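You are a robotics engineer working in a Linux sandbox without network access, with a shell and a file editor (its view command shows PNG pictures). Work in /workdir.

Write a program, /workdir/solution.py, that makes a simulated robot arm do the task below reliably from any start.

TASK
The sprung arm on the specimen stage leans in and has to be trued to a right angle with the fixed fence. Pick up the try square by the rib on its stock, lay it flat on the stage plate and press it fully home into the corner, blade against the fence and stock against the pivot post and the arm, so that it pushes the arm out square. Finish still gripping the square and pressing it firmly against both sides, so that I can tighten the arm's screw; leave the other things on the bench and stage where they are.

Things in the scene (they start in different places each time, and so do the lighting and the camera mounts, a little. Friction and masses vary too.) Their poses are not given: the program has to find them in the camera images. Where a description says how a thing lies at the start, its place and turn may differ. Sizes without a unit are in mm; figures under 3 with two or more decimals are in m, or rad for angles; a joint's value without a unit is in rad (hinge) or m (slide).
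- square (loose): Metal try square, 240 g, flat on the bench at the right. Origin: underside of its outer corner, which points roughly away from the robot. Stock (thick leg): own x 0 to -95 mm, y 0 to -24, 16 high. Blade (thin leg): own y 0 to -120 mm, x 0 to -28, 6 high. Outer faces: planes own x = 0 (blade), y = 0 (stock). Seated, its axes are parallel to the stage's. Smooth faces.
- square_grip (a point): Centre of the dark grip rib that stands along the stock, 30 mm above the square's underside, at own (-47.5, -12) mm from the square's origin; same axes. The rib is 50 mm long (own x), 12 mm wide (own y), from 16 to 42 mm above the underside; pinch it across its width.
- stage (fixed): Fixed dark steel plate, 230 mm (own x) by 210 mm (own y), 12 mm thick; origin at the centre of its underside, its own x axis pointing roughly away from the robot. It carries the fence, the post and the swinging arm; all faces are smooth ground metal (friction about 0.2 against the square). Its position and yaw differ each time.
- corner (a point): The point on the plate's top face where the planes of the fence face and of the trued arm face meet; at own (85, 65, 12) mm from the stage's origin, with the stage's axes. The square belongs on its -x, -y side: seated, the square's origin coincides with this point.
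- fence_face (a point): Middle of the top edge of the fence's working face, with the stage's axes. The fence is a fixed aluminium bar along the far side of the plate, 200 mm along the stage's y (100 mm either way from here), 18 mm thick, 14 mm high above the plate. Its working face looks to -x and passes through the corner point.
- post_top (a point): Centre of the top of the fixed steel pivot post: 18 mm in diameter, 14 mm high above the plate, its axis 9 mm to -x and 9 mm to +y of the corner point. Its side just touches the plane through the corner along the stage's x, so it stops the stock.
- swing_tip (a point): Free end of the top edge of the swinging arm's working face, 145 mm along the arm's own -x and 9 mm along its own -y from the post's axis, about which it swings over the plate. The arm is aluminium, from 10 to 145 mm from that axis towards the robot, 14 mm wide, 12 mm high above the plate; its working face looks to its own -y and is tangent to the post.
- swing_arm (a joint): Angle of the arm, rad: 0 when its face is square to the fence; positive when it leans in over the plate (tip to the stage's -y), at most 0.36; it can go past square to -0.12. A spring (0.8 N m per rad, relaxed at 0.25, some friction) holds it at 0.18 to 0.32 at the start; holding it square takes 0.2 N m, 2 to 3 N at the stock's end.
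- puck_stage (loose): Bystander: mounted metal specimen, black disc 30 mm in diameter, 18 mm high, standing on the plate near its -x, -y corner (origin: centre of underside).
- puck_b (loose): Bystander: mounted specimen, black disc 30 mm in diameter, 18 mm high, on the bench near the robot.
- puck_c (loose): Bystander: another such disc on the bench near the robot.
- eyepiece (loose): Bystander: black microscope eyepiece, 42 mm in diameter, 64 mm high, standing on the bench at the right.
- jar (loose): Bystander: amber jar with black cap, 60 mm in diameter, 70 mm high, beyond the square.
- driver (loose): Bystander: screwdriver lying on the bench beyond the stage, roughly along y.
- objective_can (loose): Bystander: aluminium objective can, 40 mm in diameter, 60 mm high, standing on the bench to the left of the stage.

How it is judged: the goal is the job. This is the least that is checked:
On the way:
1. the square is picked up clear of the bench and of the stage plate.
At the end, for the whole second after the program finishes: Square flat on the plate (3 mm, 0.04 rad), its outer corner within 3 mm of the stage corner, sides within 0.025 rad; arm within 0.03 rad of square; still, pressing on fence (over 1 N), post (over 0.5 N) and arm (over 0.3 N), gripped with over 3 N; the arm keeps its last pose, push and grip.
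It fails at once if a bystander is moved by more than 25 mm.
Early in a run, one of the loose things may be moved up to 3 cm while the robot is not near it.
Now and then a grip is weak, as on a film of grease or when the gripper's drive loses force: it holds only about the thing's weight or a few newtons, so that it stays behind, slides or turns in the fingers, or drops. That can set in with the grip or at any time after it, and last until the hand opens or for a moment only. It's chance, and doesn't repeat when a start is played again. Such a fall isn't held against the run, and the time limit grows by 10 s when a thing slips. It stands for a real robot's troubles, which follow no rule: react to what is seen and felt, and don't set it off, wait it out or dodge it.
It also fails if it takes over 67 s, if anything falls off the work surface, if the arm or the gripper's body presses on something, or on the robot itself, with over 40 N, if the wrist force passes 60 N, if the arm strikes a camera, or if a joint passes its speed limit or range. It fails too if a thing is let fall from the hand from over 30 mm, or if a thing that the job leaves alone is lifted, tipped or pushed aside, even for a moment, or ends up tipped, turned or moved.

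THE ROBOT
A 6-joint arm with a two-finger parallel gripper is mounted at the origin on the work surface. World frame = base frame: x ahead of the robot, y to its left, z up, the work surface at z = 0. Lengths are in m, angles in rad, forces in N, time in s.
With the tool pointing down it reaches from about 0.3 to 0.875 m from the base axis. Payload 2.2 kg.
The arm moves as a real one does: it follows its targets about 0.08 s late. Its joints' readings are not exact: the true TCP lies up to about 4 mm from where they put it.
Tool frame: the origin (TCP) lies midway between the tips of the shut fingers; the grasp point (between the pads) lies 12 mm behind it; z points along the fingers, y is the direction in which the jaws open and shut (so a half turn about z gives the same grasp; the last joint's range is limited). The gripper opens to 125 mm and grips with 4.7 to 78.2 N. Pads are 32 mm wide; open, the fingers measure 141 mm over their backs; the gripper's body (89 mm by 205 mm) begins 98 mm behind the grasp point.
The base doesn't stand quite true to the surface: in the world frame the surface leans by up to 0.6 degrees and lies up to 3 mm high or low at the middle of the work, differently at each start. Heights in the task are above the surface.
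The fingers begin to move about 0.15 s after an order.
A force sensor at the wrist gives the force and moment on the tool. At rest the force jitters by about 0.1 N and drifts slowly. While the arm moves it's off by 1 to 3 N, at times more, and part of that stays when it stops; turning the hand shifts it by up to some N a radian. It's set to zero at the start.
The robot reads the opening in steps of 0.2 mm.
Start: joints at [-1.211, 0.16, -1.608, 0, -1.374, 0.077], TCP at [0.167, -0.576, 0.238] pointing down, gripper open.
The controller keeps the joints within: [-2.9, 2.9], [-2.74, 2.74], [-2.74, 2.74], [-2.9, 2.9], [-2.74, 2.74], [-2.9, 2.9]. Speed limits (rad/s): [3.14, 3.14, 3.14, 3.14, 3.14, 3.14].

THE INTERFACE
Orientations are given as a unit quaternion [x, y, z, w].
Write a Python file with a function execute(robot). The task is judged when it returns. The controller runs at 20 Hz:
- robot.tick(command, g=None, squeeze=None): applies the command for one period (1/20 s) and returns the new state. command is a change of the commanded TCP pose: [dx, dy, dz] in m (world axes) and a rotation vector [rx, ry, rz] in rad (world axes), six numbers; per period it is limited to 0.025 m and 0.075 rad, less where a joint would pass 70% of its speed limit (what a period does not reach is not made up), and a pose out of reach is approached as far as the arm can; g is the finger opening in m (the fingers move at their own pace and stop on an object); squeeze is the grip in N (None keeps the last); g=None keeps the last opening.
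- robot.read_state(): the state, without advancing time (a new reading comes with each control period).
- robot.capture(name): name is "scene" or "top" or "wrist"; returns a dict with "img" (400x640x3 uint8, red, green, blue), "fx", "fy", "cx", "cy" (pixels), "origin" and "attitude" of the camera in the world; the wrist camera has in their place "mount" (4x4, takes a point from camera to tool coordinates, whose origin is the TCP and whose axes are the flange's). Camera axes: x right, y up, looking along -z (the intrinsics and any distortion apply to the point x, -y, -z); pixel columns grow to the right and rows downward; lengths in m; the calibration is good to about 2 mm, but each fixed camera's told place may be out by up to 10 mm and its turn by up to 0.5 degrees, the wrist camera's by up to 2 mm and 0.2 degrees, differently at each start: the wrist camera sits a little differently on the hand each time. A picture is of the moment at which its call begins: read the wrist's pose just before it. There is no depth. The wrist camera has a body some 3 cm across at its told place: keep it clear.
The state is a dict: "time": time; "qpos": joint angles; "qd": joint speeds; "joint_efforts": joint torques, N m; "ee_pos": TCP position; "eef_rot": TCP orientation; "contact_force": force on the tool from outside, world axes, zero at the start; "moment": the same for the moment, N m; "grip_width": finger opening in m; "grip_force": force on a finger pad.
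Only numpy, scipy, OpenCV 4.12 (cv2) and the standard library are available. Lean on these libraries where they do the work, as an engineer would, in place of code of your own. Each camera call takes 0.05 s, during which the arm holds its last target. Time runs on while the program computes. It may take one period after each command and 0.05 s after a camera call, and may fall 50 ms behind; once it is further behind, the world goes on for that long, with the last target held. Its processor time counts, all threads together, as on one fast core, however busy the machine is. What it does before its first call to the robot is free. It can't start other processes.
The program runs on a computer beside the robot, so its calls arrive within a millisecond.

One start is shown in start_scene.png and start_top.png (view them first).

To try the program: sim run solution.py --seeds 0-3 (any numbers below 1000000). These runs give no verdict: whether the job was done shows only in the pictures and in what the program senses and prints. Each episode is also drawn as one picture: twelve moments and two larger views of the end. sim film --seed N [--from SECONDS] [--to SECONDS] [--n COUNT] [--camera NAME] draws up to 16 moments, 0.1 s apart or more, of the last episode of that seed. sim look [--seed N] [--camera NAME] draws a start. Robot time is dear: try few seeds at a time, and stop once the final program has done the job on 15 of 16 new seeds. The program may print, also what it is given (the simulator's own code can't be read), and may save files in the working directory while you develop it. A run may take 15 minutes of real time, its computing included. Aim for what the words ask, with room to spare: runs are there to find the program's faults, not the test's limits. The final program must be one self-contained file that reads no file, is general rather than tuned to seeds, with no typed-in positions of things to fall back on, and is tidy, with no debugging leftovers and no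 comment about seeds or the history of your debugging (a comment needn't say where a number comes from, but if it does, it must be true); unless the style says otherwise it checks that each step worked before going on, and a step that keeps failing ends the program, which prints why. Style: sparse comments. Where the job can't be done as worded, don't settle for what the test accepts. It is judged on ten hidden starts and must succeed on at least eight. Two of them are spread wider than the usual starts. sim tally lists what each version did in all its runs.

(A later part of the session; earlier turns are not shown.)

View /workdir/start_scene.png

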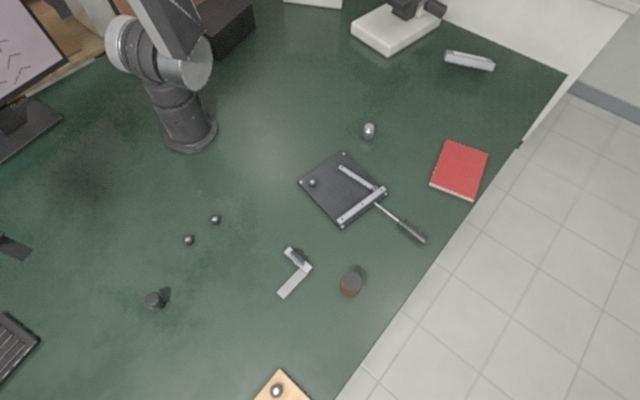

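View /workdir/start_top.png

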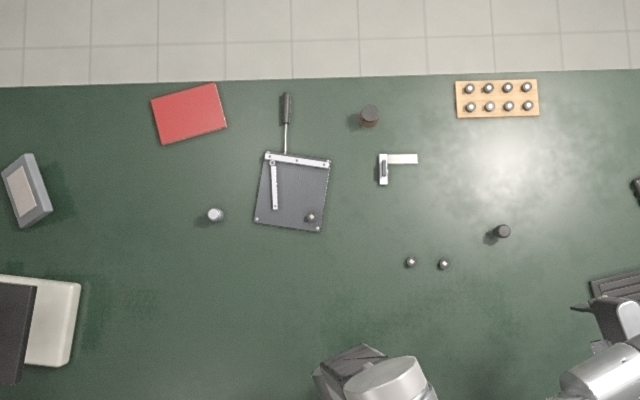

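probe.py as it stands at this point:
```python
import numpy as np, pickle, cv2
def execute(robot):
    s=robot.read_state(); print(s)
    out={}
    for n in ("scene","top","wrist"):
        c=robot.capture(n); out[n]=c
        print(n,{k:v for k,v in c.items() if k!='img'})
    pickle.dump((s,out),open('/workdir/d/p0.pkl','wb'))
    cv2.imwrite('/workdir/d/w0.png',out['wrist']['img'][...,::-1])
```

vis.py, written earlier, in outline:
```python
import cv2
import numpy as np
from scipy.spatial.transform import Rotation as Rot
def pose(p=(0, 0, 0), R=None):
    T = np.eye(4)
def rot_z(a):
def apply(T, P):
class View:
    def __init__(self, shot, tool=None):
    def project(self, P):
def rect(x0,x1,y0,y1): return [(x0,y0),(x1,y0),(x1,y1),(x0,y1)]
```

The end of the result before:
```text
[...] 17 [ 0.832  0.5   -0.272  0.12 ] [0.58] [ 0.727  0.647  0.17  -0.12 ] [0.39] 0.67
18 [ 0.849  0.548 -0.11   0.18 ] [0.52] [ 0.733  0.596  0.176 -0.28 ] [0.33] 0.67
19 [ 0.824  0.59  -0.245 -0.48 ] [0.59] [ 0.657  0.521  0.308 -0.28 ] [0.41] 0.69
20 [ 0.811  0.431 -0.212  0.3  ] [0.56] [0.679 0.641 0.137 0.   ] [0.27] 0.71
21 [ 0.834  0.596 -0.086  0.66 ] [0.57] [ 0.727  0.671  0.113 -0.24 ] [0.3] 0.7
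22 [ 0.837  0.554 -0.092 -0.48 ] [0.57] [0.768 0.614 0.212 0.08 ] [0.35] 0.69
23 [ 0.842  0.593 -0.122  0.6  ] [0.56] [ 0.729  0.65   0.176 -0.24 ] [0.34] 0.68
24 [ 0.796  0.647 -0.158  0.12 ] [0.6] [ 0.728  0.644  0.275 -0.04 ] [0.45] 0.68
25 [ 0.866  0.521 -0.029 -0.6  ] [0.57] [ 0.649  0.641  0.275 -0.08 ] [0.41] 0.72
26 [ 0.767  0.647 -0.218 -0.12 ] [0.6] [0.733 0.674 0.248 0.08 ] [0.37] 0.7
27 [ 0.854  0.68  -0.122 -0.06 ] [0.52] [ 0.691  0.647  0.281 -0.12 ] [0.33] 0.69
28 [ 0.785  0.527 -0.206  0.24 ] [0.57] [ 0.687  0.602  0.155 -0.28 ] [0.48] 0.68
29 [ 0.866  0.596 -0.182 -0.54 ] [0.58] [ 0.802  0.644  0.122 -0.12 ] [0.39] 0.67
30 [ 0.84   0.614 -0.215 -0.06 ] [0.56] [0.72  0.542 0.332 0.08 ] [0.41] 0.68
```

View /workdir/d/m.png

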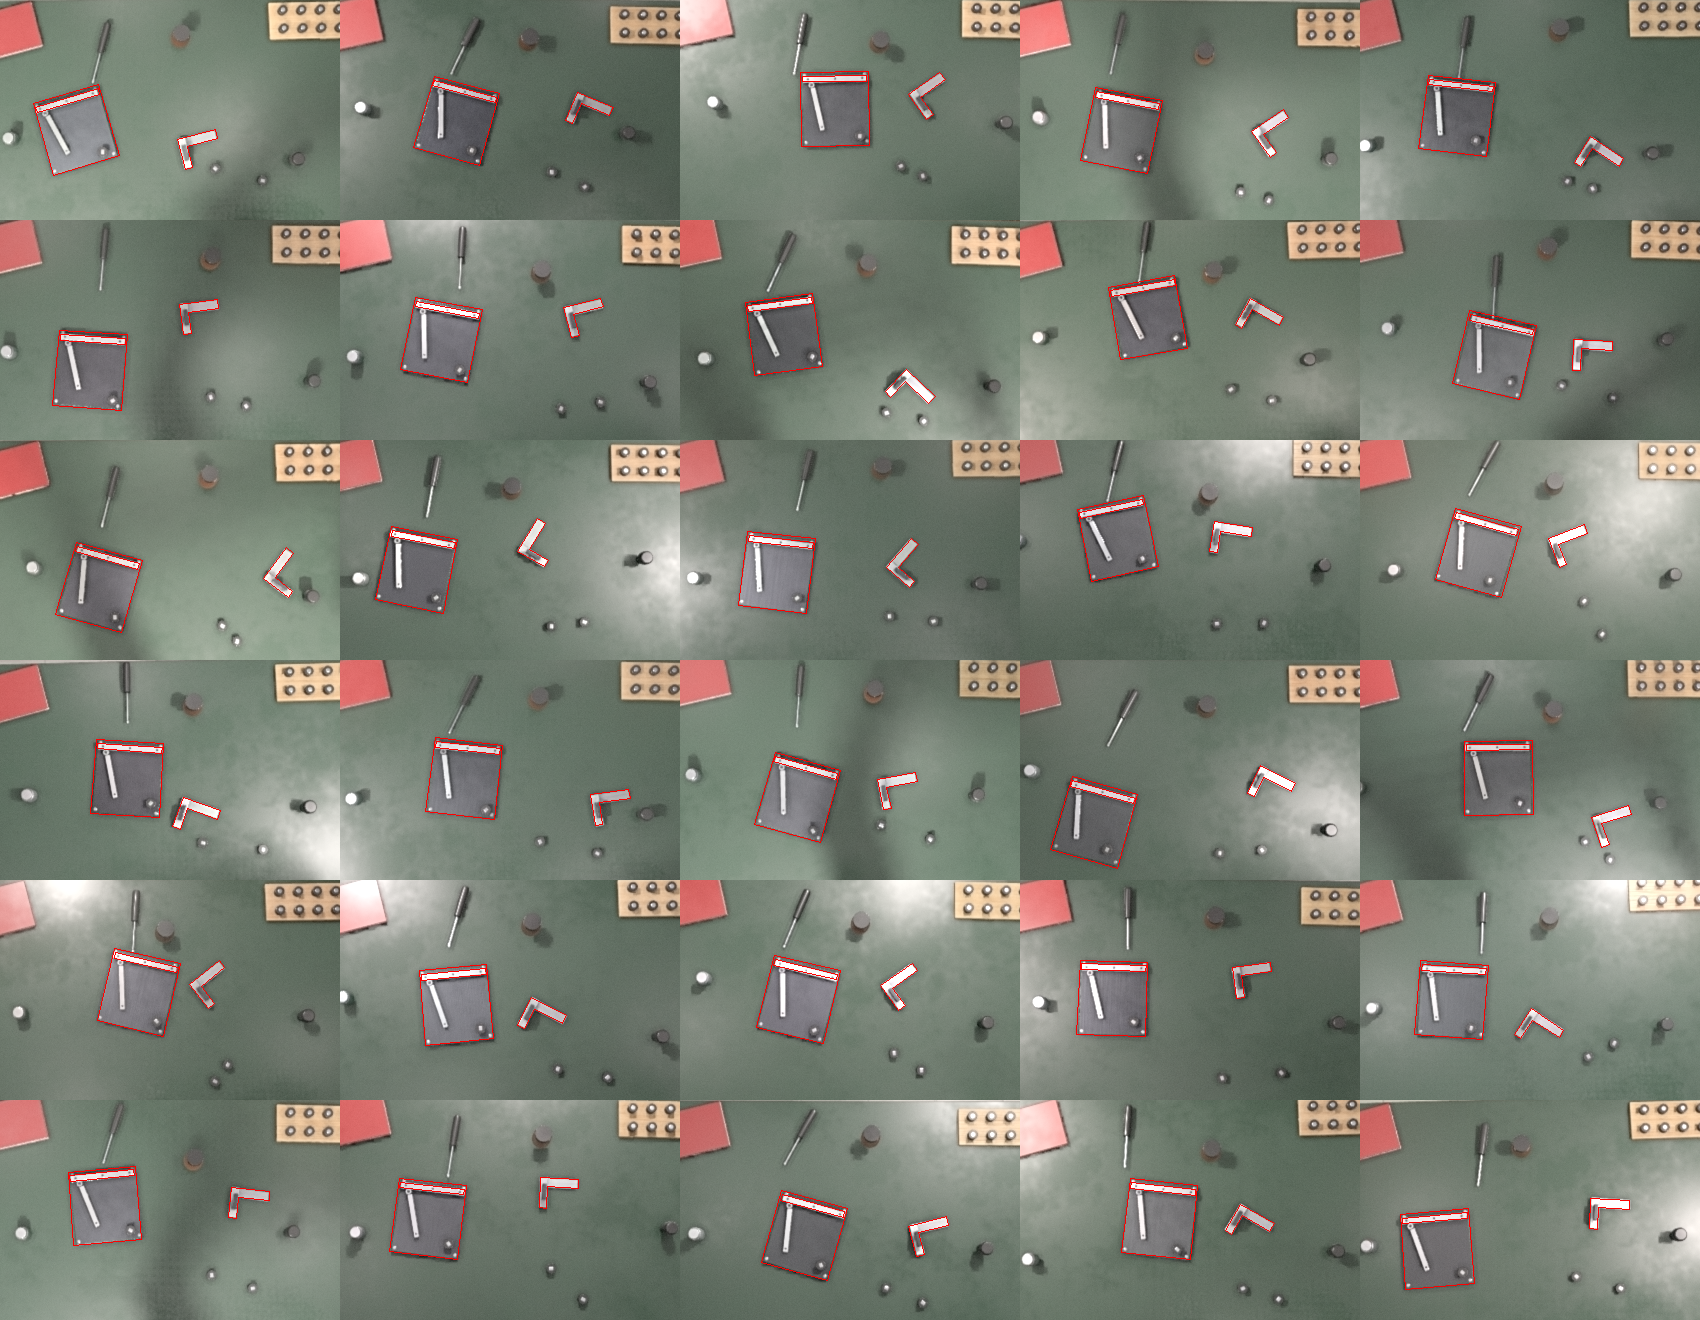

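```bash
cd /workdir; (cat vis.py; cat <<'E'
import pickle
DOWN=np.diag([1.,-1,-1])
def execute(robot):
    s=robot.read_state()
    tp=lambda s: pose(s['ee_pos'],Rot.from_quat(s['eef_rot']).as_matrix())
    cmd=tp(s)
    sh=robot.capture('top'); v=View(sh)
    a=search(v,SQ,.01,(.2,.95),(-.65,.5),np.arange(-1.2,1.2,.06))[0]
    b=search(v,ST,.018,(.2,.95),(-.4,.6),np.arange(-.8,.8,.04))[0]
    A=pose((a[1],a[2],0),rot_z(a[3])); B=pose((b[1],b[2],.012),rot_z(b[3]))
    rec=[]
    def go(T,g):
        T0=cmd.copy(); dp=T[:3,3]-T0[:3,3]; dr=Rot.from_matrix(T[:3,:3]@T0[:3,:3].T).as_rotvec()
        n=int(max(np.linalg.norm(dp)/.25,np.linalg.norm(dr)/.7,.5)*20*1.5)
        u=np.linspace(0,1,n+1); u=u*u*(3-2*u)
        for d in np.diff(u): robot.tick(np.r_[dp,dr]*d,g)
        cmd[:]=T
        for i in range(10):
            s=robot.tick(np.zeros(6))
            if i in(2,5,9): print(round(s['time'],2),np.round((s['ee_pos']-T[:3,3])*1000,2),np.round(Rot.from_matrix(tp(s)[:3,:3]@T[:3,:3].T).as_rotvec(),4),s['contact_force'].round(2),s['moment'].round(3))
        s=robot.read_state(); rec.append((tp(s),robot.capture('wrist')))
    go(A@pose((-.11,-.04,.16),DOWN),.04)
    go(A@pose((-.11,-.04,.09),DOWN),.04)
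    go(A@pose((-.0475,-.012,.075),DOWN),.04)
    go(A@pose((-.0475,-.012,.16),DOWN),.04)
    go(B@pose((-.15,-.06,.15),DOWN),.04)
    go(B@pose((-.12,-.06,.08),DOWN),.04)
    go(B@pose((-.0475,-.012,.05),DOWN),.012)
    pickle.dump((A,B,sh,rec),open('/workdir/d/r_%d.pkl'%int(a[1]*1000),'wb'))
E
) > probe.py; sim run probe.py --seeds 11-12; ls d; python3 -c "
import pickle,glob,cv2,numpy as np
for k,f in enumerate(sorted(glob.glob('d/r_*'))):
    r=pickle.load(open(f,'rb'))[3]; I=[x[1]['img'][...,::-1] for x in r]; I=[I[i] for i in (0,1,2,4,5,6)]
    cv2.imwrite(f'd/m{k}.png',np.vstack([np.hstack(I[:3]),np.hstack(I[3:])]))
"
```

View /workdir/d/m0.png

View /workdir/d/m1.png

```text
seed 11: ran (17.89 s, 0.69 s of it while the program computed)
  peaks (forces smoothed over 0.04 s; joint_speed as a share of its limit): {'wrist_N': 2.33, 'joint_speed': 0.37}
  printed:
    5.69 [ 1.01 -5.75  9.12] [ 0.0128 -0.0101  0.0004] [ 2.21  3.15 -0.28] [ 0.02   0.036 -0.021]
    5.84 [ 1.04 -5.73  9.12] [ 0.0128 -0.0101  0.0004] [ 2.27  3.12 -0.25] [ 0.022  0.04  -0.009]
    6.04 [ 1.05 -5.74  9.12] [ 0.0127 -0.0101  0.0004] [ 2.09  3.25 -0.13] [ 0.025  0.044 -0.018]
    6.99 [ 1.16 -5.78  8.95] [ 0.0128 -0.0101  0.0004] [2.9  3.21 0.46] [ 0.016  0.023 -0.01 ]
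    7.14 [ 0.84 -5.5   8.42] [ 0.0135 -0.0095  0.0003] [ 2.16  3.5  -0.15] [ 0.046  0.061 -0.024]
    7.34 [ 1.07 -5.7   8.91] [ 0.0128 -0.0102  0.0003] [ 2.15  3.6  -0.54] [0.025 0.039 0.003]
    8.29 [ 1.44 -5.48  9.3 ] [ 0.0124 -0.0107  0.0011] [ 2.35  2.48 -0.04] [-0.028  0.05  -0.019]
    8.44 [ 1.44 -5.35  9.26] [ 0.0125 -0.0106  0.0011] [ 1.9   2.8  -0.25] [ 0.014  0.073 -0.019]
    8.64 [ 1.38 -5.42  9.27] [ 0.0127 -0.0107  0.0008] [ 2.25  3.53 -0.47] [ 0.043  0.033 -0.015]
    9.59 [ 1.13 -5.57  9.29] [ 0.0129 -0.0106  0.0002] [ 1.76  3.61 -0.93] [ 0.064  0.069 -0.007]
    9.74 [ 1.32 -5.72  9.66] [ 0.0126 -0.011   0.0003] [ 2.08  3.89 -0.15] [ 0.038  0.061 -0.017]
    9.94 [ 1.15 -5.72  9.34] [ 0.0127 -0.0104  0.0003] [1.93 3.57 0.22] [ 0.029  0.05  -0.006]
    13.59 [ 0.73 -6.03  9.17] [-0.0057 -0.0153  0.0004] [ 1.67  0.63 -0.02] [0.063 0.024 0.011]
    13.74 [ 0.91 -5.85  9.15] [-0.0056 -0.0154  0.0004] [ 1.96  0.39 -0.22] [0.058 0.026 0.002]
    13.94 [ 1.05 -5.77  9.12] [-0.0056 -0.0154  0.0003] [ 1.92  0.79 -0.31] [0.071 0.047 0.012]
    14.89 [ 1.2  -5.81  8.85] [-0.0059 -0.0149  0.0001] [1.8  1.7  0.41] [0.097 0.008 0.012]
    15.04 [ 1.35 -5.78  9.09] [-0.0054 -0.0156  0.    ] [ 1.77  0.73 -0.15] [0.076 0.024 0.007]
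    15.24 [ 1.43 -5.73  9.26] [-0.0052 -0.0159  0.    ] [ 1.8   1.13 -0.05] [ 0.079  0.017 -0.002]
    16.19 [ 0.69 -5.78  7.93] [-0.0065 -0.014   0.0008] [1.57 1.32 0.18] [0.079 0.068 0.014]
    16.34 [ 1.28 -5.47  9.18] [-0.0053 -0.016   0.0008] [ 2.4   1.04 -0.18] [0.112 0.027 0.016]
    16.54 [ 1.32 -5.55  9.34] [-0.0053 -0.0162  0.0007] [ 1.81  0.64 -0.21] [ 0.067  0.036 -0.   ]
seed 12: ran (17.16 s, 0.71 s of it while the program computed)
  peaks (forces smoothed over 0.04 s; joint_speed as a share of its limit): {'wrist_N': 2.03, 'joint_speed': 0.37}
  printed:
    5.81 [-0.69 -1.26  4.09] [ 0.005  -0.0052  0.0003] [ 2.7  -0.66  0.02] [ 0.035  0.139 -0.074]
    5.96 [-0.7  -1.25  4.05] [ 0.005  -0.0052  0.0004] [ 2.61 -0.64 -0.1 ] [ 0.057  0.12  -0.065]
    6.16 [-0.68 -1.22  4.07] [ 0.005  -0.0052  0.0004] [ 2.82 -0.56  0.16] [ 0.066  0.128 -0.057]
    7.11 [-0.58 -1.29  3.88] [ 0.0049 -0.0051  0.0004] [ 3.25 -0.36  0.66] [ 0.041  0.11  -0.07 ]
    7.26 [-0.87 -1.12  3.48] [ 0.0053 -0.0046  0.0002] [ 2.29 -0.7  -0.03] [ 0.069  0.148 -0.087]
    7.46 [-0.61 -1.2   3.92] [ 0.0051 -0.0054  0.0002] [ 2.75 -0.43  0.53] [ 0.08  0.13 -0.06]
    8.41 [-0.49 -0.6   4.19] [ 0.0053 -0.0056  0.0009] [ 2.87 -1.5   0.38] [ 0.     0.136 -0.067]
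    8.56 [-0.53 -0.52  4.12] [ 0.0054 -0.0055  0.0009] [ 2.72 -0.92  0.11] [ 0.025  0.154 -0.073]
    8.76 [-0.6  -0.77  4.07] [ 0.0053 -0.0053  0.0006] [ 2.95 -0.56 -0.06] [ 0.058  0.15  -0.071]
    9.71 [-0.7  -1.18  4.22] [ 0.005  -0.0056  0.0003] [ 2.51 -0.72 -0.93] [ 0.053  0.174 -0.065]
    9.86 [-0.49 -1.21  4.56] [ 0.0049 -0.0059  0.0004] [ 2.52 -0.73  0.65] [ 0.059  0.144 -0.079]
    10.06 [-0.62 -1.19  4.23] [ 0.005  -0.0054  0.0004] [ 2.83 -1.05  0.07] [ 0.062  0.149 -0.073]
    12.86 [-0.83 -1.59  3.98] [-0.0034 -0.0065  0.0002] [ 0.92 -1.65  0.21] [ 0.065  0.028 -0.071]
    13.01 [-0.66 -1.45  4.05] [-0.0034 -0.0066  0.0001] [ 1.01 -1.34  0.04] [ 0.083  0.035 -0.053]
    13.21 [-0.59 -1.33  4.07] [-0.0033 -0.0066  0.0001] [ 0.83 -1.18  0.08] [ 0.084  0.048 -0.045]
    14.16 [-1.08 -1.62  3.3 ] [-0.0041 -0.0052  0.0001] [ 1.07 -0.62  0.84] [ 0.129  0.028 -0.054]
    14.31 [-1.03 -1.61  3.44] [-0.0038 -0.0056  0.0001] [ 0.57 -1.25  0.15] [ 0.104  0.051 -0.051]
    14.51 [-0.9  -1.63  3.68] [-0.0036 -0.006  -0.    ] [ 0.81 -1.19  0.13] [ 0.097  0.028 -0.057]
    15.46 [-0.34 -0.77  3.04] [-0.0032 -0.0065  0.0007] [ 0.82 -0.94  0.16] [ 0.101  0.077 -0.055]
    15.61 [ 0.04 -0.67  4.47] [-0.0024 -0.0079  0.0006] [ 0.99 -0.91  0.43] [ 0.084  0.034 -0.049]
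    15.81 [-0.16 -0.69  4.63] [-0.0025 -0.0076  0.0006] [ 0.63 -1.07 -0.12] [ 0.095  0.046 -0.044]
seed 11 drawn, picture: /workdir/pics/film_3_11.png
seed 12 drawn, picture: /workdir/pics/film_3_12.png
2 run
m.png
p0.pkl
r_470.pkl
r_575.pkl
w0.png
```

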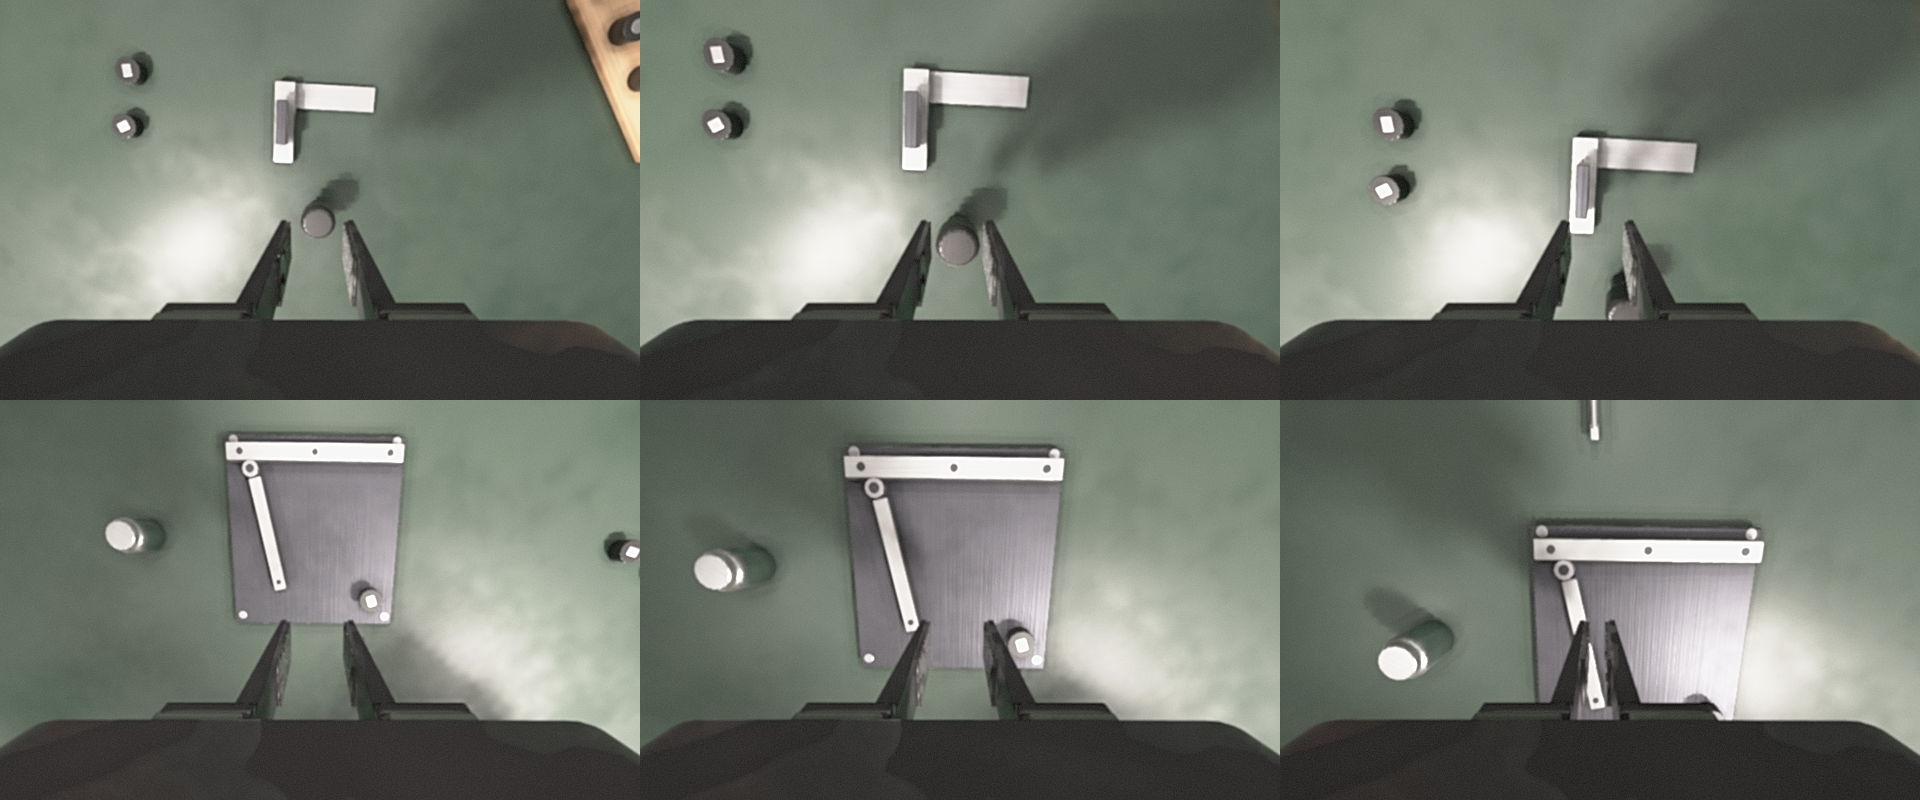

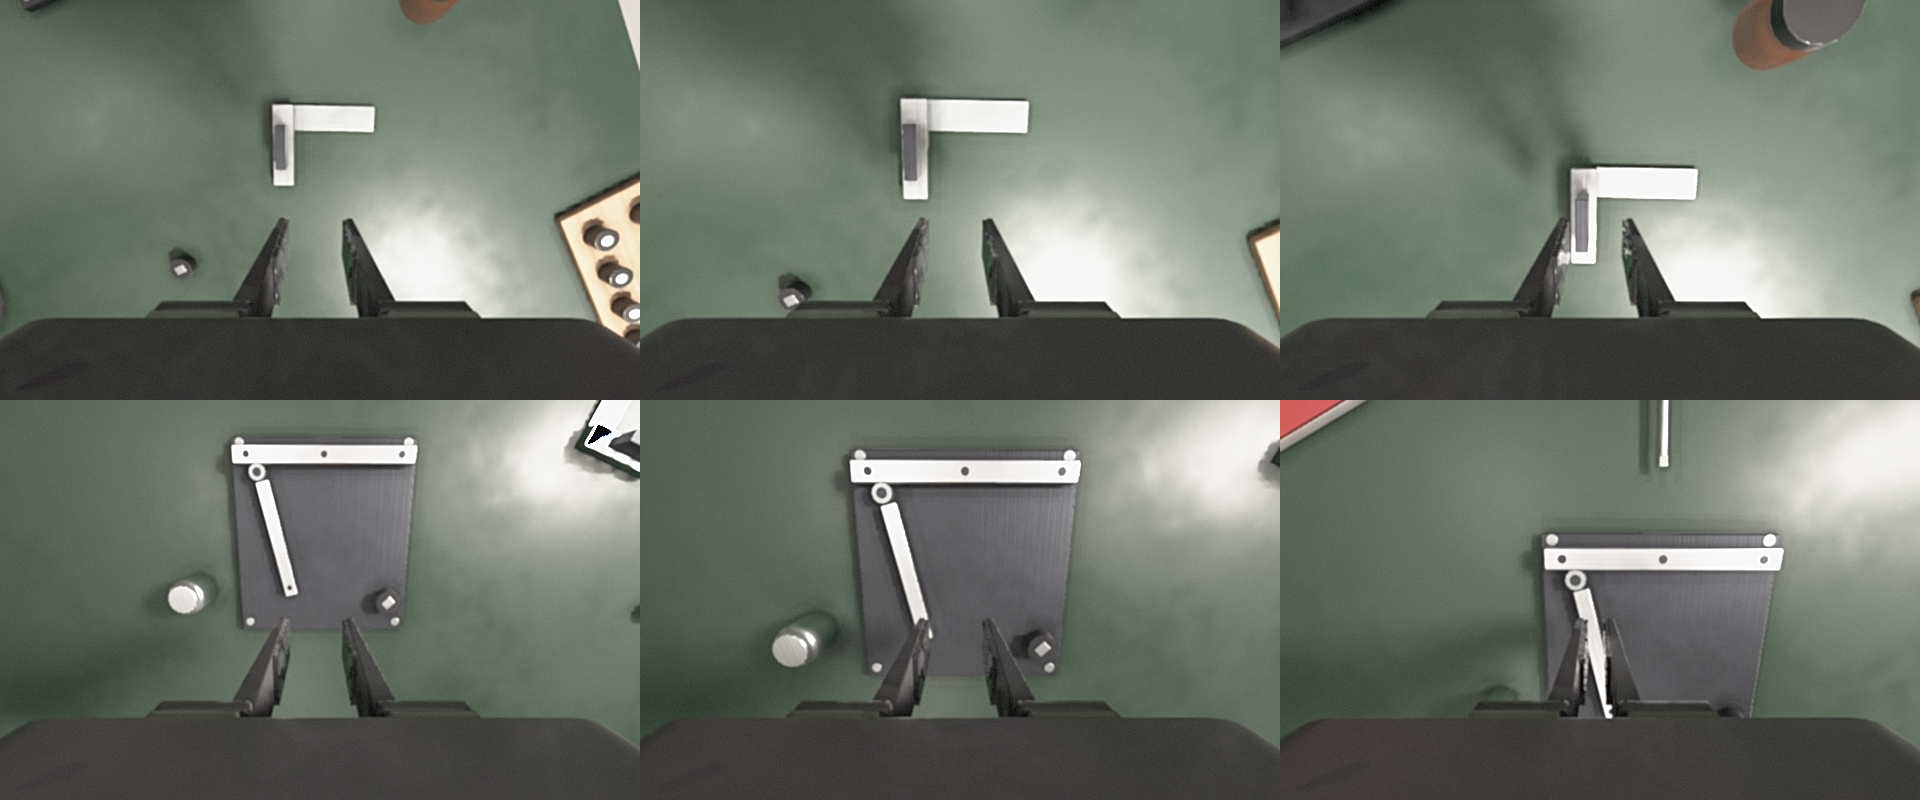

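```bash
cd /workdir; python3 -c "
import pickle,glob,cv2,numpy as np
rows=[]
for k,f in enumerate(sorted(glob.glob('d/r_*'))):
    r=pickle.load(open(f,'rb'))[3]; I=[x[1]['img'][...,::-1] for x in r]
    rows.append(np.hstack([cv2.resize(a,None,fx=4,fy=4,interpolation=cv2.INTER_CUBIC) for a in (I[1][55:205,245:405],I[5][35:185,190:450])]))
cv2.imwrite('d/m.png',np.vstack(rows))
"
```

View /workdir/d/m.png

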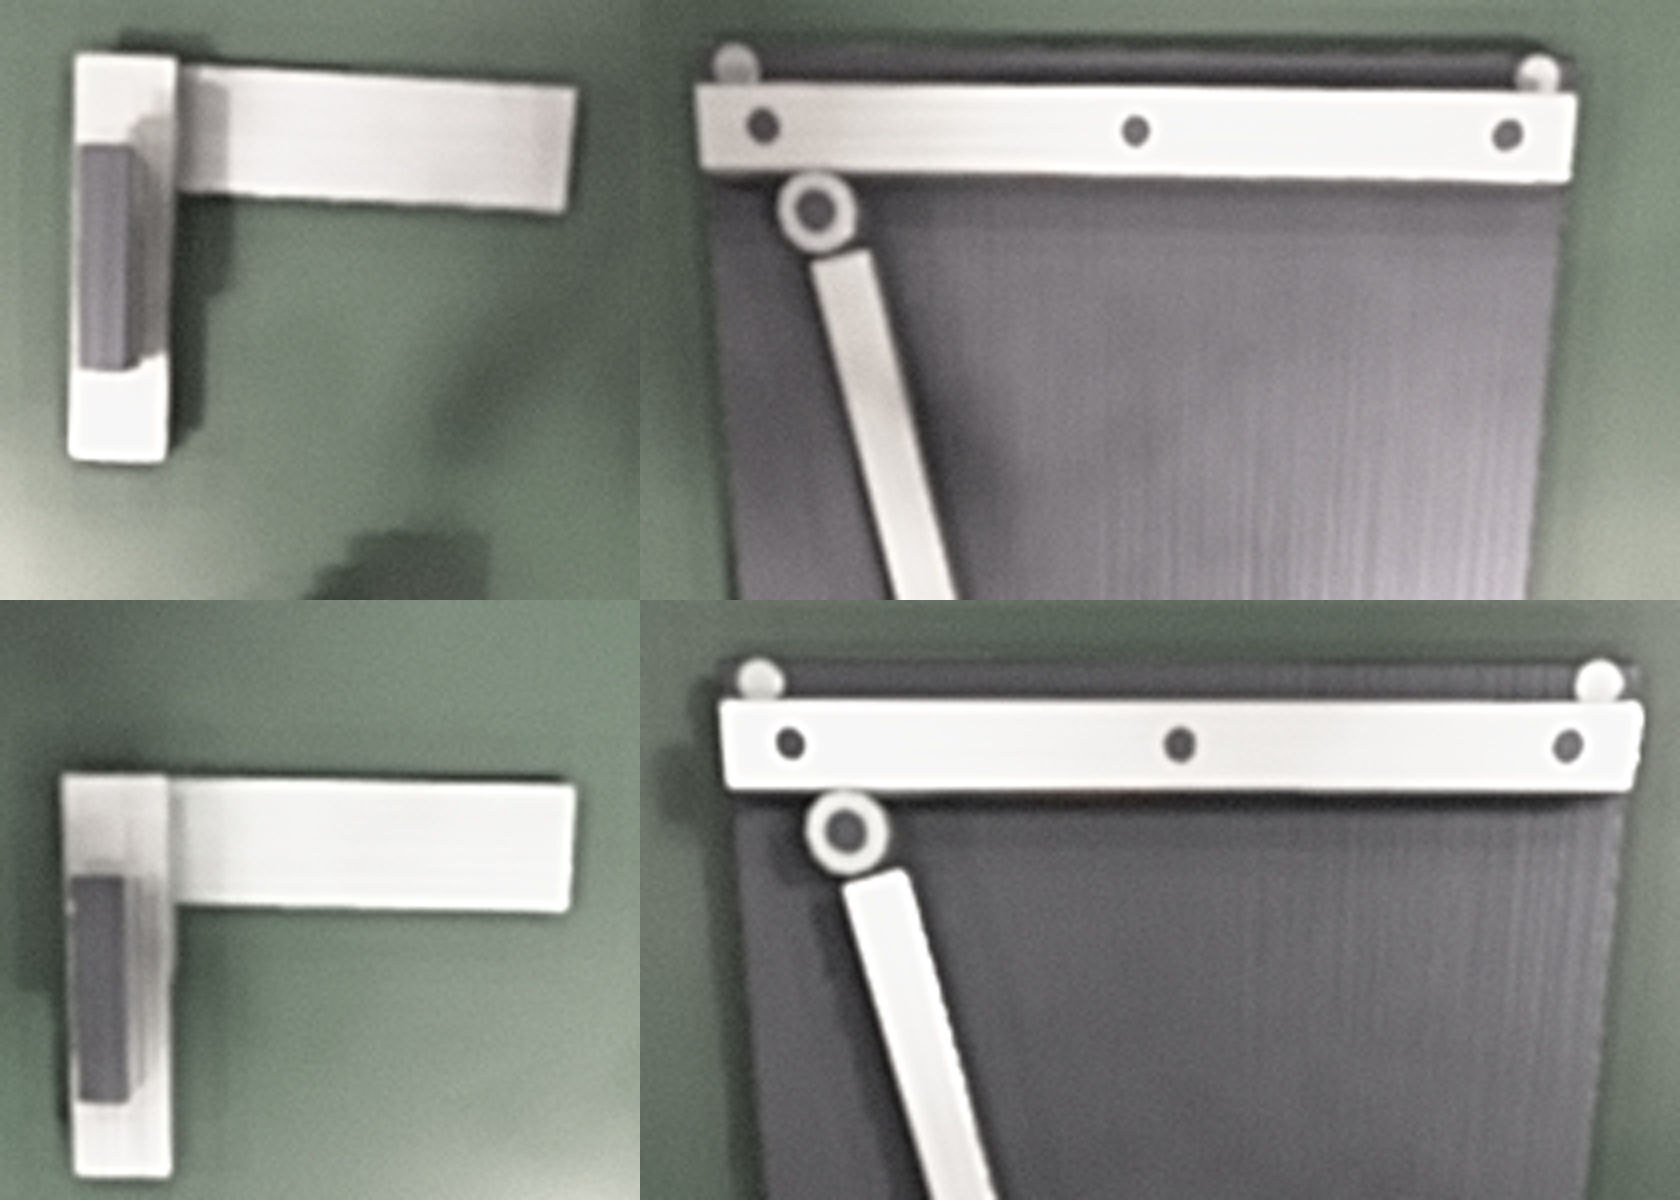

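```bash
cd /workdir; cat > vis.py <<'E'
"""Seat the try square in the stage's corner and hold it pressed home."""
import itertools

import cv2
import numpy as np
from scipy.optimize import least_squares
from scipy.spatial.transform import Rotation as Rot

MM = 1e-3


def pose(p=(0, 0, 0), R=np.eye(3)):
    T = np.eye(4)
    T[:3, :3], T[:3, 3] = R, p
    return T


def turn(rotvec):
    return Rot.from_rotvec(rotvec).as_matrix()


def apply(T, points):
    return np.asarray(points) @ T[:3, :3].T + T[:3, 3]


def offset(A, B):
    """Translation and rotation vector, in world axes, that take pose A to pose B."""
    return np.r_[B[:3, 3] - A[:3, 3], Rot.from_matrix(B[:3, :3] @ A[:3, :3].T).as_rotvec()]


def level(T):
    return pose(T[:3, 3], turn([0, 0, np.arctan2(T[1, 0], T[0, 0])]))


def edges(*paths):
    """Points and outward normals along anticlockwise paths, each (height, corners) in mm."""
    points, normals = [], []
    for z, corners in paths:
        corners = np.array(corners, float)
        for a, b in zip(corners, corners[1:]):
            length = np.linalg.norm(b - a)
            n = max(1, int(length / 3))
            for u in (np.arange(n) + 0.5) / n:
                points.append([*(a + u * (b - a)), z])
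                normals.append([(b - a)[1] / length, (a - b)[0] / length, 0])
    return np.array(points) * MM, np.array(normals)


def rectangle(x0, x1, y0, y1):
    return [(x0, y0), (x1, y0), (x1, y1), (x0, y1), (x0, y0)]


# The stage's frame has its origin at the corner point, so seated means equal poses.
FENCE = (14, rectangle(0, 18, -165, 35))
POST = (14, [(-9 + 9 * np.cos(a), 9 + 9 * np.sin(a)) for a in np.linspace(0, 2 * np.pi, 19)])
STAGE = edges(FENCE, POST)
STAGE_OUTLINE = edges(FENCE, (0, rectangle(-200, 30, -170, 40)))
SQUARE = edges((16, [(0, -24), (0, 0), (-95, 0), (-95, -24), (-28, -24)]),
               (6, [(-28, -24), (-28, -120), (0, -120), (0, -24)]))
PLATE = 12 * MM


class View:
    """One picture with its camera's pose; wrist pictures know what the hand hides."""

    def __init__(self, shot, tool=None, width=0.0):
        self.img = shot["img"].astype(np.float32)
        self.grey = cv2.GaussianBlur(self.img.mean(2), (0, 0), 0.6)
        self.focal = np.array([shot["fx"], -shot["fy"]])
        self.centre = np.array([shot["cx"], shot["cy"]])
        self.tool = tool
        self.clear = np.zeros(self.grey.shape, np.uint8)
        self.clear[3:-3, 3:-3] = 1
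        if tool is None:
            self.T = pose(shot["origin"], Rot.from_quat(shot["attitude"]).as_matrix())
            return
        self.T = tool @ shot["mount"]
        self.clear[int(self.project(apply(tool, [0.05, 0, -0.1]))[1]):] = 0
        for side in (-1, 1):
            across = side * (width / 2 + np.array([-0.002, 0.011]))
            finger = list(itertools.product((-0.017, 0.017), across, (-0.11, 0.002)))
            hull = cv2.convexHull(self.project(apply(tool, finger)).astype(np.int32))
            cv2.fillConvexPoly(self.clear, hull, 0)

    def project(self, points):
        q = (points - self.T[:3, 3]) @ self.T[:3, :3]
        return q[..., :2] / np.maximum(-q[..., 2:], 1e-3) * self.focal + self.centre

    @staticmethod
    def sample(image, uv, mode=cv2.INTER_LINEAR):
        return cv2.remap(image, uv.astype(np.float32), None, mode)

    def search(self, model, z, low, high, yaws, cell=0.003):
        """Level poses, best first, at which the model's outline lies along edges in the picture."""
        points, normals = model
        xs, ys = (np.arange(a, b, cell) for a, b in zip(low, high))
        X, Y = np.meshgrid(xs, ys)
        uv = self.project(np.dstack([X, Y, np.full_like(X, z + points[:, 2].mean())]))
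        plan = cv2.GaussianBlur(self.sample(self.img, uv), (0, 0), 0.6)
        grey = plan.mean(2)
        channels = np.dstack([grey, 4.5 * (plan[..., 1] - grey)])
        gx, gy = cv2.Sobel(channels, -1, 1, 0) / 8, cv2.Sobel(channels, -1, 0, 1) / 8
        weight = self.sample(self.clear, uv, cv2.INTER_NEAREST) / ((gx**2 + gy**2).sum(2) + 36)
        fields = (gx**2 - gy**2).sum(2) * weight, (2 * gx * gy).sum(2) * weight
        found = []
        for yaw in yaws:
            R = turn([0, 0, yaw])
            cells = np.rint(points @ R[:2].T / cell).astype(int)
            angle = 2 * (np.arctan2(normals[:, 1], normals[:, 0]) + yaw)
            anchor = -np.minimum(cells.min(0), 0)
            score = 0
            for field, w in zip(fields, (np.cos(angle), np.sin(angle))):
                kernel = np.zeros((np.maximum(cells.max(0), 0) + anchor + 1)[::-1], np.float32)
                np.add.at(kernel, tuple((cells + anchor).T[::-1]), w / len(w))
                score = score + cv2.filter2D(field, -1, kernel, anchor=tuple(anchor.tolist()),
                                             borderType=cv2.BORDER_CONSTANT)
            _, best, _, (i, j) = cv2.minMaxLoc(score)
            found.append((best, pose((xs[i], ys[j], z), R)))
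        return sorted(found, key=lambda item: -item[0])

    def match(self, model, T, reach):
        """Model points with the nearby bright-to-dark edge, its normal, and the count in sight."""
        points, normals = model
        uv = self.project(apply(T, points))
        along = self.project(apply(T, points + MM * np.cross([0, 0, 1], normals))) - uv
        n = along[:, ::-1] * [-1, 1] / np.linalg.norm(along, axis=1, keepdims=True)
        steps = np.arange(-reach - 1, reach + 1.1, 0.5)
        lines = uv[:, None] + steps[:, None] * n[:, None]
        seen = self.sample(self.clear, lines, cv2.INTER_NEAREST).all(1)
        profile = self.sample(self.grey, lines, cv2.INTER_CUBIC)
        drop = profile[:, :-2] - profile[:, 2:]
        k = 1 + np.argmax(drop[:, 1:-1] / (1 + 0.5 * (steps[2:-2] / reach)**2), axis=1)
        a, b, c = (drop[np.arange(len(k)), k + i] for i in (-1, 0, 1))
        shift = steps[k + 1] + np.clip(0.25 * (c - a) / np.maximum(2 * b - a - c, 1e-3), -0.5, 0.5)
        good = seen & (b > 5) & (abs(shift) < reach)
        return points[good], (uv + shift[:, None] * n)[good], n[good], seen.sum()


def fit(views, model, start, tilt=0.01, height=0.01, reaches=(7, 4, 2.5, 2)):
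    """Pose that lays the model's top edges on the pictures, and the share of them that agree.

    tilt and height say how far those two may be expected to stray from the start.
    """
    middle = model[0].mean(0)
    spread = np.array([0.03, 0.03, height, tilt, tilt, 0.3, 0.4])

    def moved(x):
        R = turn(x[3:6])
        return start @ pose(x[:3] + middle - R @ middle, R)

    def misses(x, matches):
        # x[6] is the width in pixels by which bright faces bloom.
        T = moved(x)
        return np.concatenate([((view.project(apply(T, p)) - uv) * n).sum(1) + x[6]
                               for view, (p, uv, n, _) in zip(views, matches)])

    x = np.zeros(7)
    for reach in reaches:
        matches = [view.match(model, moved(x), reach) for view in views]
        if sum(len(m[0]) for m in matches) < 20:
            return start, 0.0
        scale = reach / 4

        def residuals(y):
            r = misses(y, matches)
            return np.r_[scale * np.arcsinh(r / scale), y / spread]

        x = least_squares(residuals, x, x_scale=spread, method="lm", max_nfev=60, ftol=1e-4).x
    in_sight = max(sum(m[3] for m in matches), 0.5 * len(model[0]) * len(views))
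    return moved(x), (abs(misses(x, matches)) < 0.8).sum() / in_sight
E
cat > t2.py <<'E'
from vis import *
import pickle,glob,time
np.set_printoptions(precision=1,suppress=True,linewidth=150)
for f in sorted(glob.glob('d/r_*')):
    A,B,sh,rec=pickle.load(open(f,'rb'))
    V=[View(s,T,.04 if i<6 else .012) for i,(T,s) in enumerate(rec)]
    for M,O,C,idx,z in((SQUARE,SQUARE,A,[0,1,2,3],0),(STAGE,STAGE_OUTLINE,B,[4,5,6],.012)):
        t=time.time()
        y=np.arctan2(C[1,0],C[0,0])
        c=V[idx[0]].search(O,z,C[:2,3]-.26,C[:2,3]+.26,y+np.arange(-.6,.6,.05))[0]
        print('search',round(c[0],2),offset(C,c[1])*1000,time.time()-t)
        for I in [[i] for i in idx]+[idx]:
          for tilt in (.01,.2):
            t=time.time();T,q=fit([V[i] for i in I],M,c[1],tilt)
            print(I,tilt,offset(C,T)*1000,round(q,2),round(time.time()-t,3))
    im=rec[6][1]['img'].copy(); im[V[6].clear==0]//=2; im[V[6].clear==0,0]+=100
    cv2.imwrite('d/m.png',im[...,::-1])
E
python3 t2.py
```

View /workdir/d/m.png

```text
search 0.85 [  7.  22.   0.   0.   0. -50.] 0.07784819602966309
[0] 0.01 [  9.4  21.3   1.5  -1.2  -2.9 -54.7] 0.99 0.01
[0] 0.2 [  9.6  21.3  -0.5 -11.4 -20.9 -55.3] 0.98 0.008
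[1] 0.01 [  9.1  21.6   1.6  -1.7  -3.2 -54.1] 0.99 0.008
[1] 0.2 [  9.2  21.6   0.5  -9.  -13.8 -54.5] 0.99 0.008
[2] 0.01 [  8.9  22.3   2.2   0.4  -0.3 -56. ] 0.99 0.007
[2] 0.2 [  9.   22.5   3.8  17.   -0.6 -57.3] 1.0 0.007
[3] 0.01 [  9.1  21.9   2.2   0.1   0.5 -57. ] 1.0 0.007
[3] 0.2 [  9.1  22.2   5.3  15.3  15.7 -58.2] 1.0 0.008
[0, 1, 2, 3] 0.01 [  9.1  21.8  -0.1  -3.9 -10.6 -54.5] 0.97 0.017
[0, 1, 2, 3] 0.2 [  9.2  21.7  -0.9  -8.7 -20.8 -54.5] 0.98 0.018
search 0.68 [13. -2.  0.  0.  0.  0.] 0.09062385559082031
[4] 0.01 [ 11.   -1.9  -1.2  -3.6  -0.6 -14.6] 0.95 0.008
[4] 0.2 [  14.    -2.1   -4.8 -108.4 -138.7  -24.2] 0.96 0.008
[5] 0.01 [ 10.9  -1.4  -1.   -4.8   0.  -13.8] 0.94 0.008
[5] 0.2 [ 12.9  -1.2  -3.7 -72.6 -88.9 -19.3] 0.97 0.009
[6] 0.01 [ 10.4  -0.6  -1.1  -4.7   1.1 -12.9] 0.94 0.008
[6] 0.2 [ 10.7  -0.4  -4.6 -39.1 -16.9 -10.5] 0.96 0.011
[4, 5, 6] 0.01 [ 10.5  -1.4   0.9  -4.   -4.1 -13.6] 0.93 0.017
[4, 5, 6] 0.2 [ 11.5  -1.6   0.4 -23.2 -68.2 -13.6] 0.92 0.018
search 0.87 [-11.   4.   0.   0.   0. -50.] 0.0684821605682373
[0] 0.01 [-10.6   2.9   6.2   0.1  -4.7 -19.2] 1.0 0.008
[0] 0.2 [-10.4   2.9   5.    4.5 -34.6 -19.3] 1.0 0.008
[1] 0.01 [-10.4   2.9   6.4  -0.3  -7.9 -20.2] 0.98 0.007
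[1] 0.2 [-10.4   2.9   4.8  -5.8 -37.4 -19.2] 0.96 0.008
[2] 0.01 [-10.8   2.8   6.8  -1.   -0.4 -17.3] 0.96 0.008
[2] 0.2 [-11.6   0.6  -4.8 -84.4 -75.2   0.6] 1.0 0.008
[3] 0.01 [-10.9   3.    7.2  -1.2  -0.8 -19.8] 1.0 0.008
[3] 0.2 [-11.2   0.8  -6.1 -95.3 -80.   -4.7] 1.0 0.008
[0, 1, 2, 3] 0.01 [-10.7   2.9   5.5  -4.4 -15.7 -18.3] 0.98 0.018
[0, 1, 2, 3] 0.2 [-10.6   2.8   3.9 -13.6 -36.  -17.2] 0.97 0.02
search 0.64 [ 1. -5.  0.  0.  0.  0.] 0.09141016006469727
[4] 0.01 [-0.8 -5.3  7.4  0.6 -0.5 -3. ] 0.98 0.009
[4] 0.2 [ -0.6  -5.4   7.8   1.2 -25.9  -1.8] 0.98 0.008
[5] 0.01 [-0.8 -5.2  6.8  0.7 -0.2 -3.1] 0.98 0.008
[5] 0.2 [-0.9 -5.2  7.1  4.7  2.  -2.5] 0.98 0.007
[6] 0.01 [-1.  -4.2  4.9 -6.4  0.5  0. ] 0.96 0.008
[6] 0.2 [ -1.   -4.    0.6 -43.6 -24.1   4.4] 0.96 0.008
[4, 5, 6] 0.01 [-0.8 -5.   7.3  3.3 -4.7 -2. ] 0.95 0.017
[4, 5, 6] 0.2 [ -0.1  -5.    7.   -4.9 -51.5  -2.1] 0.95 0.017
```

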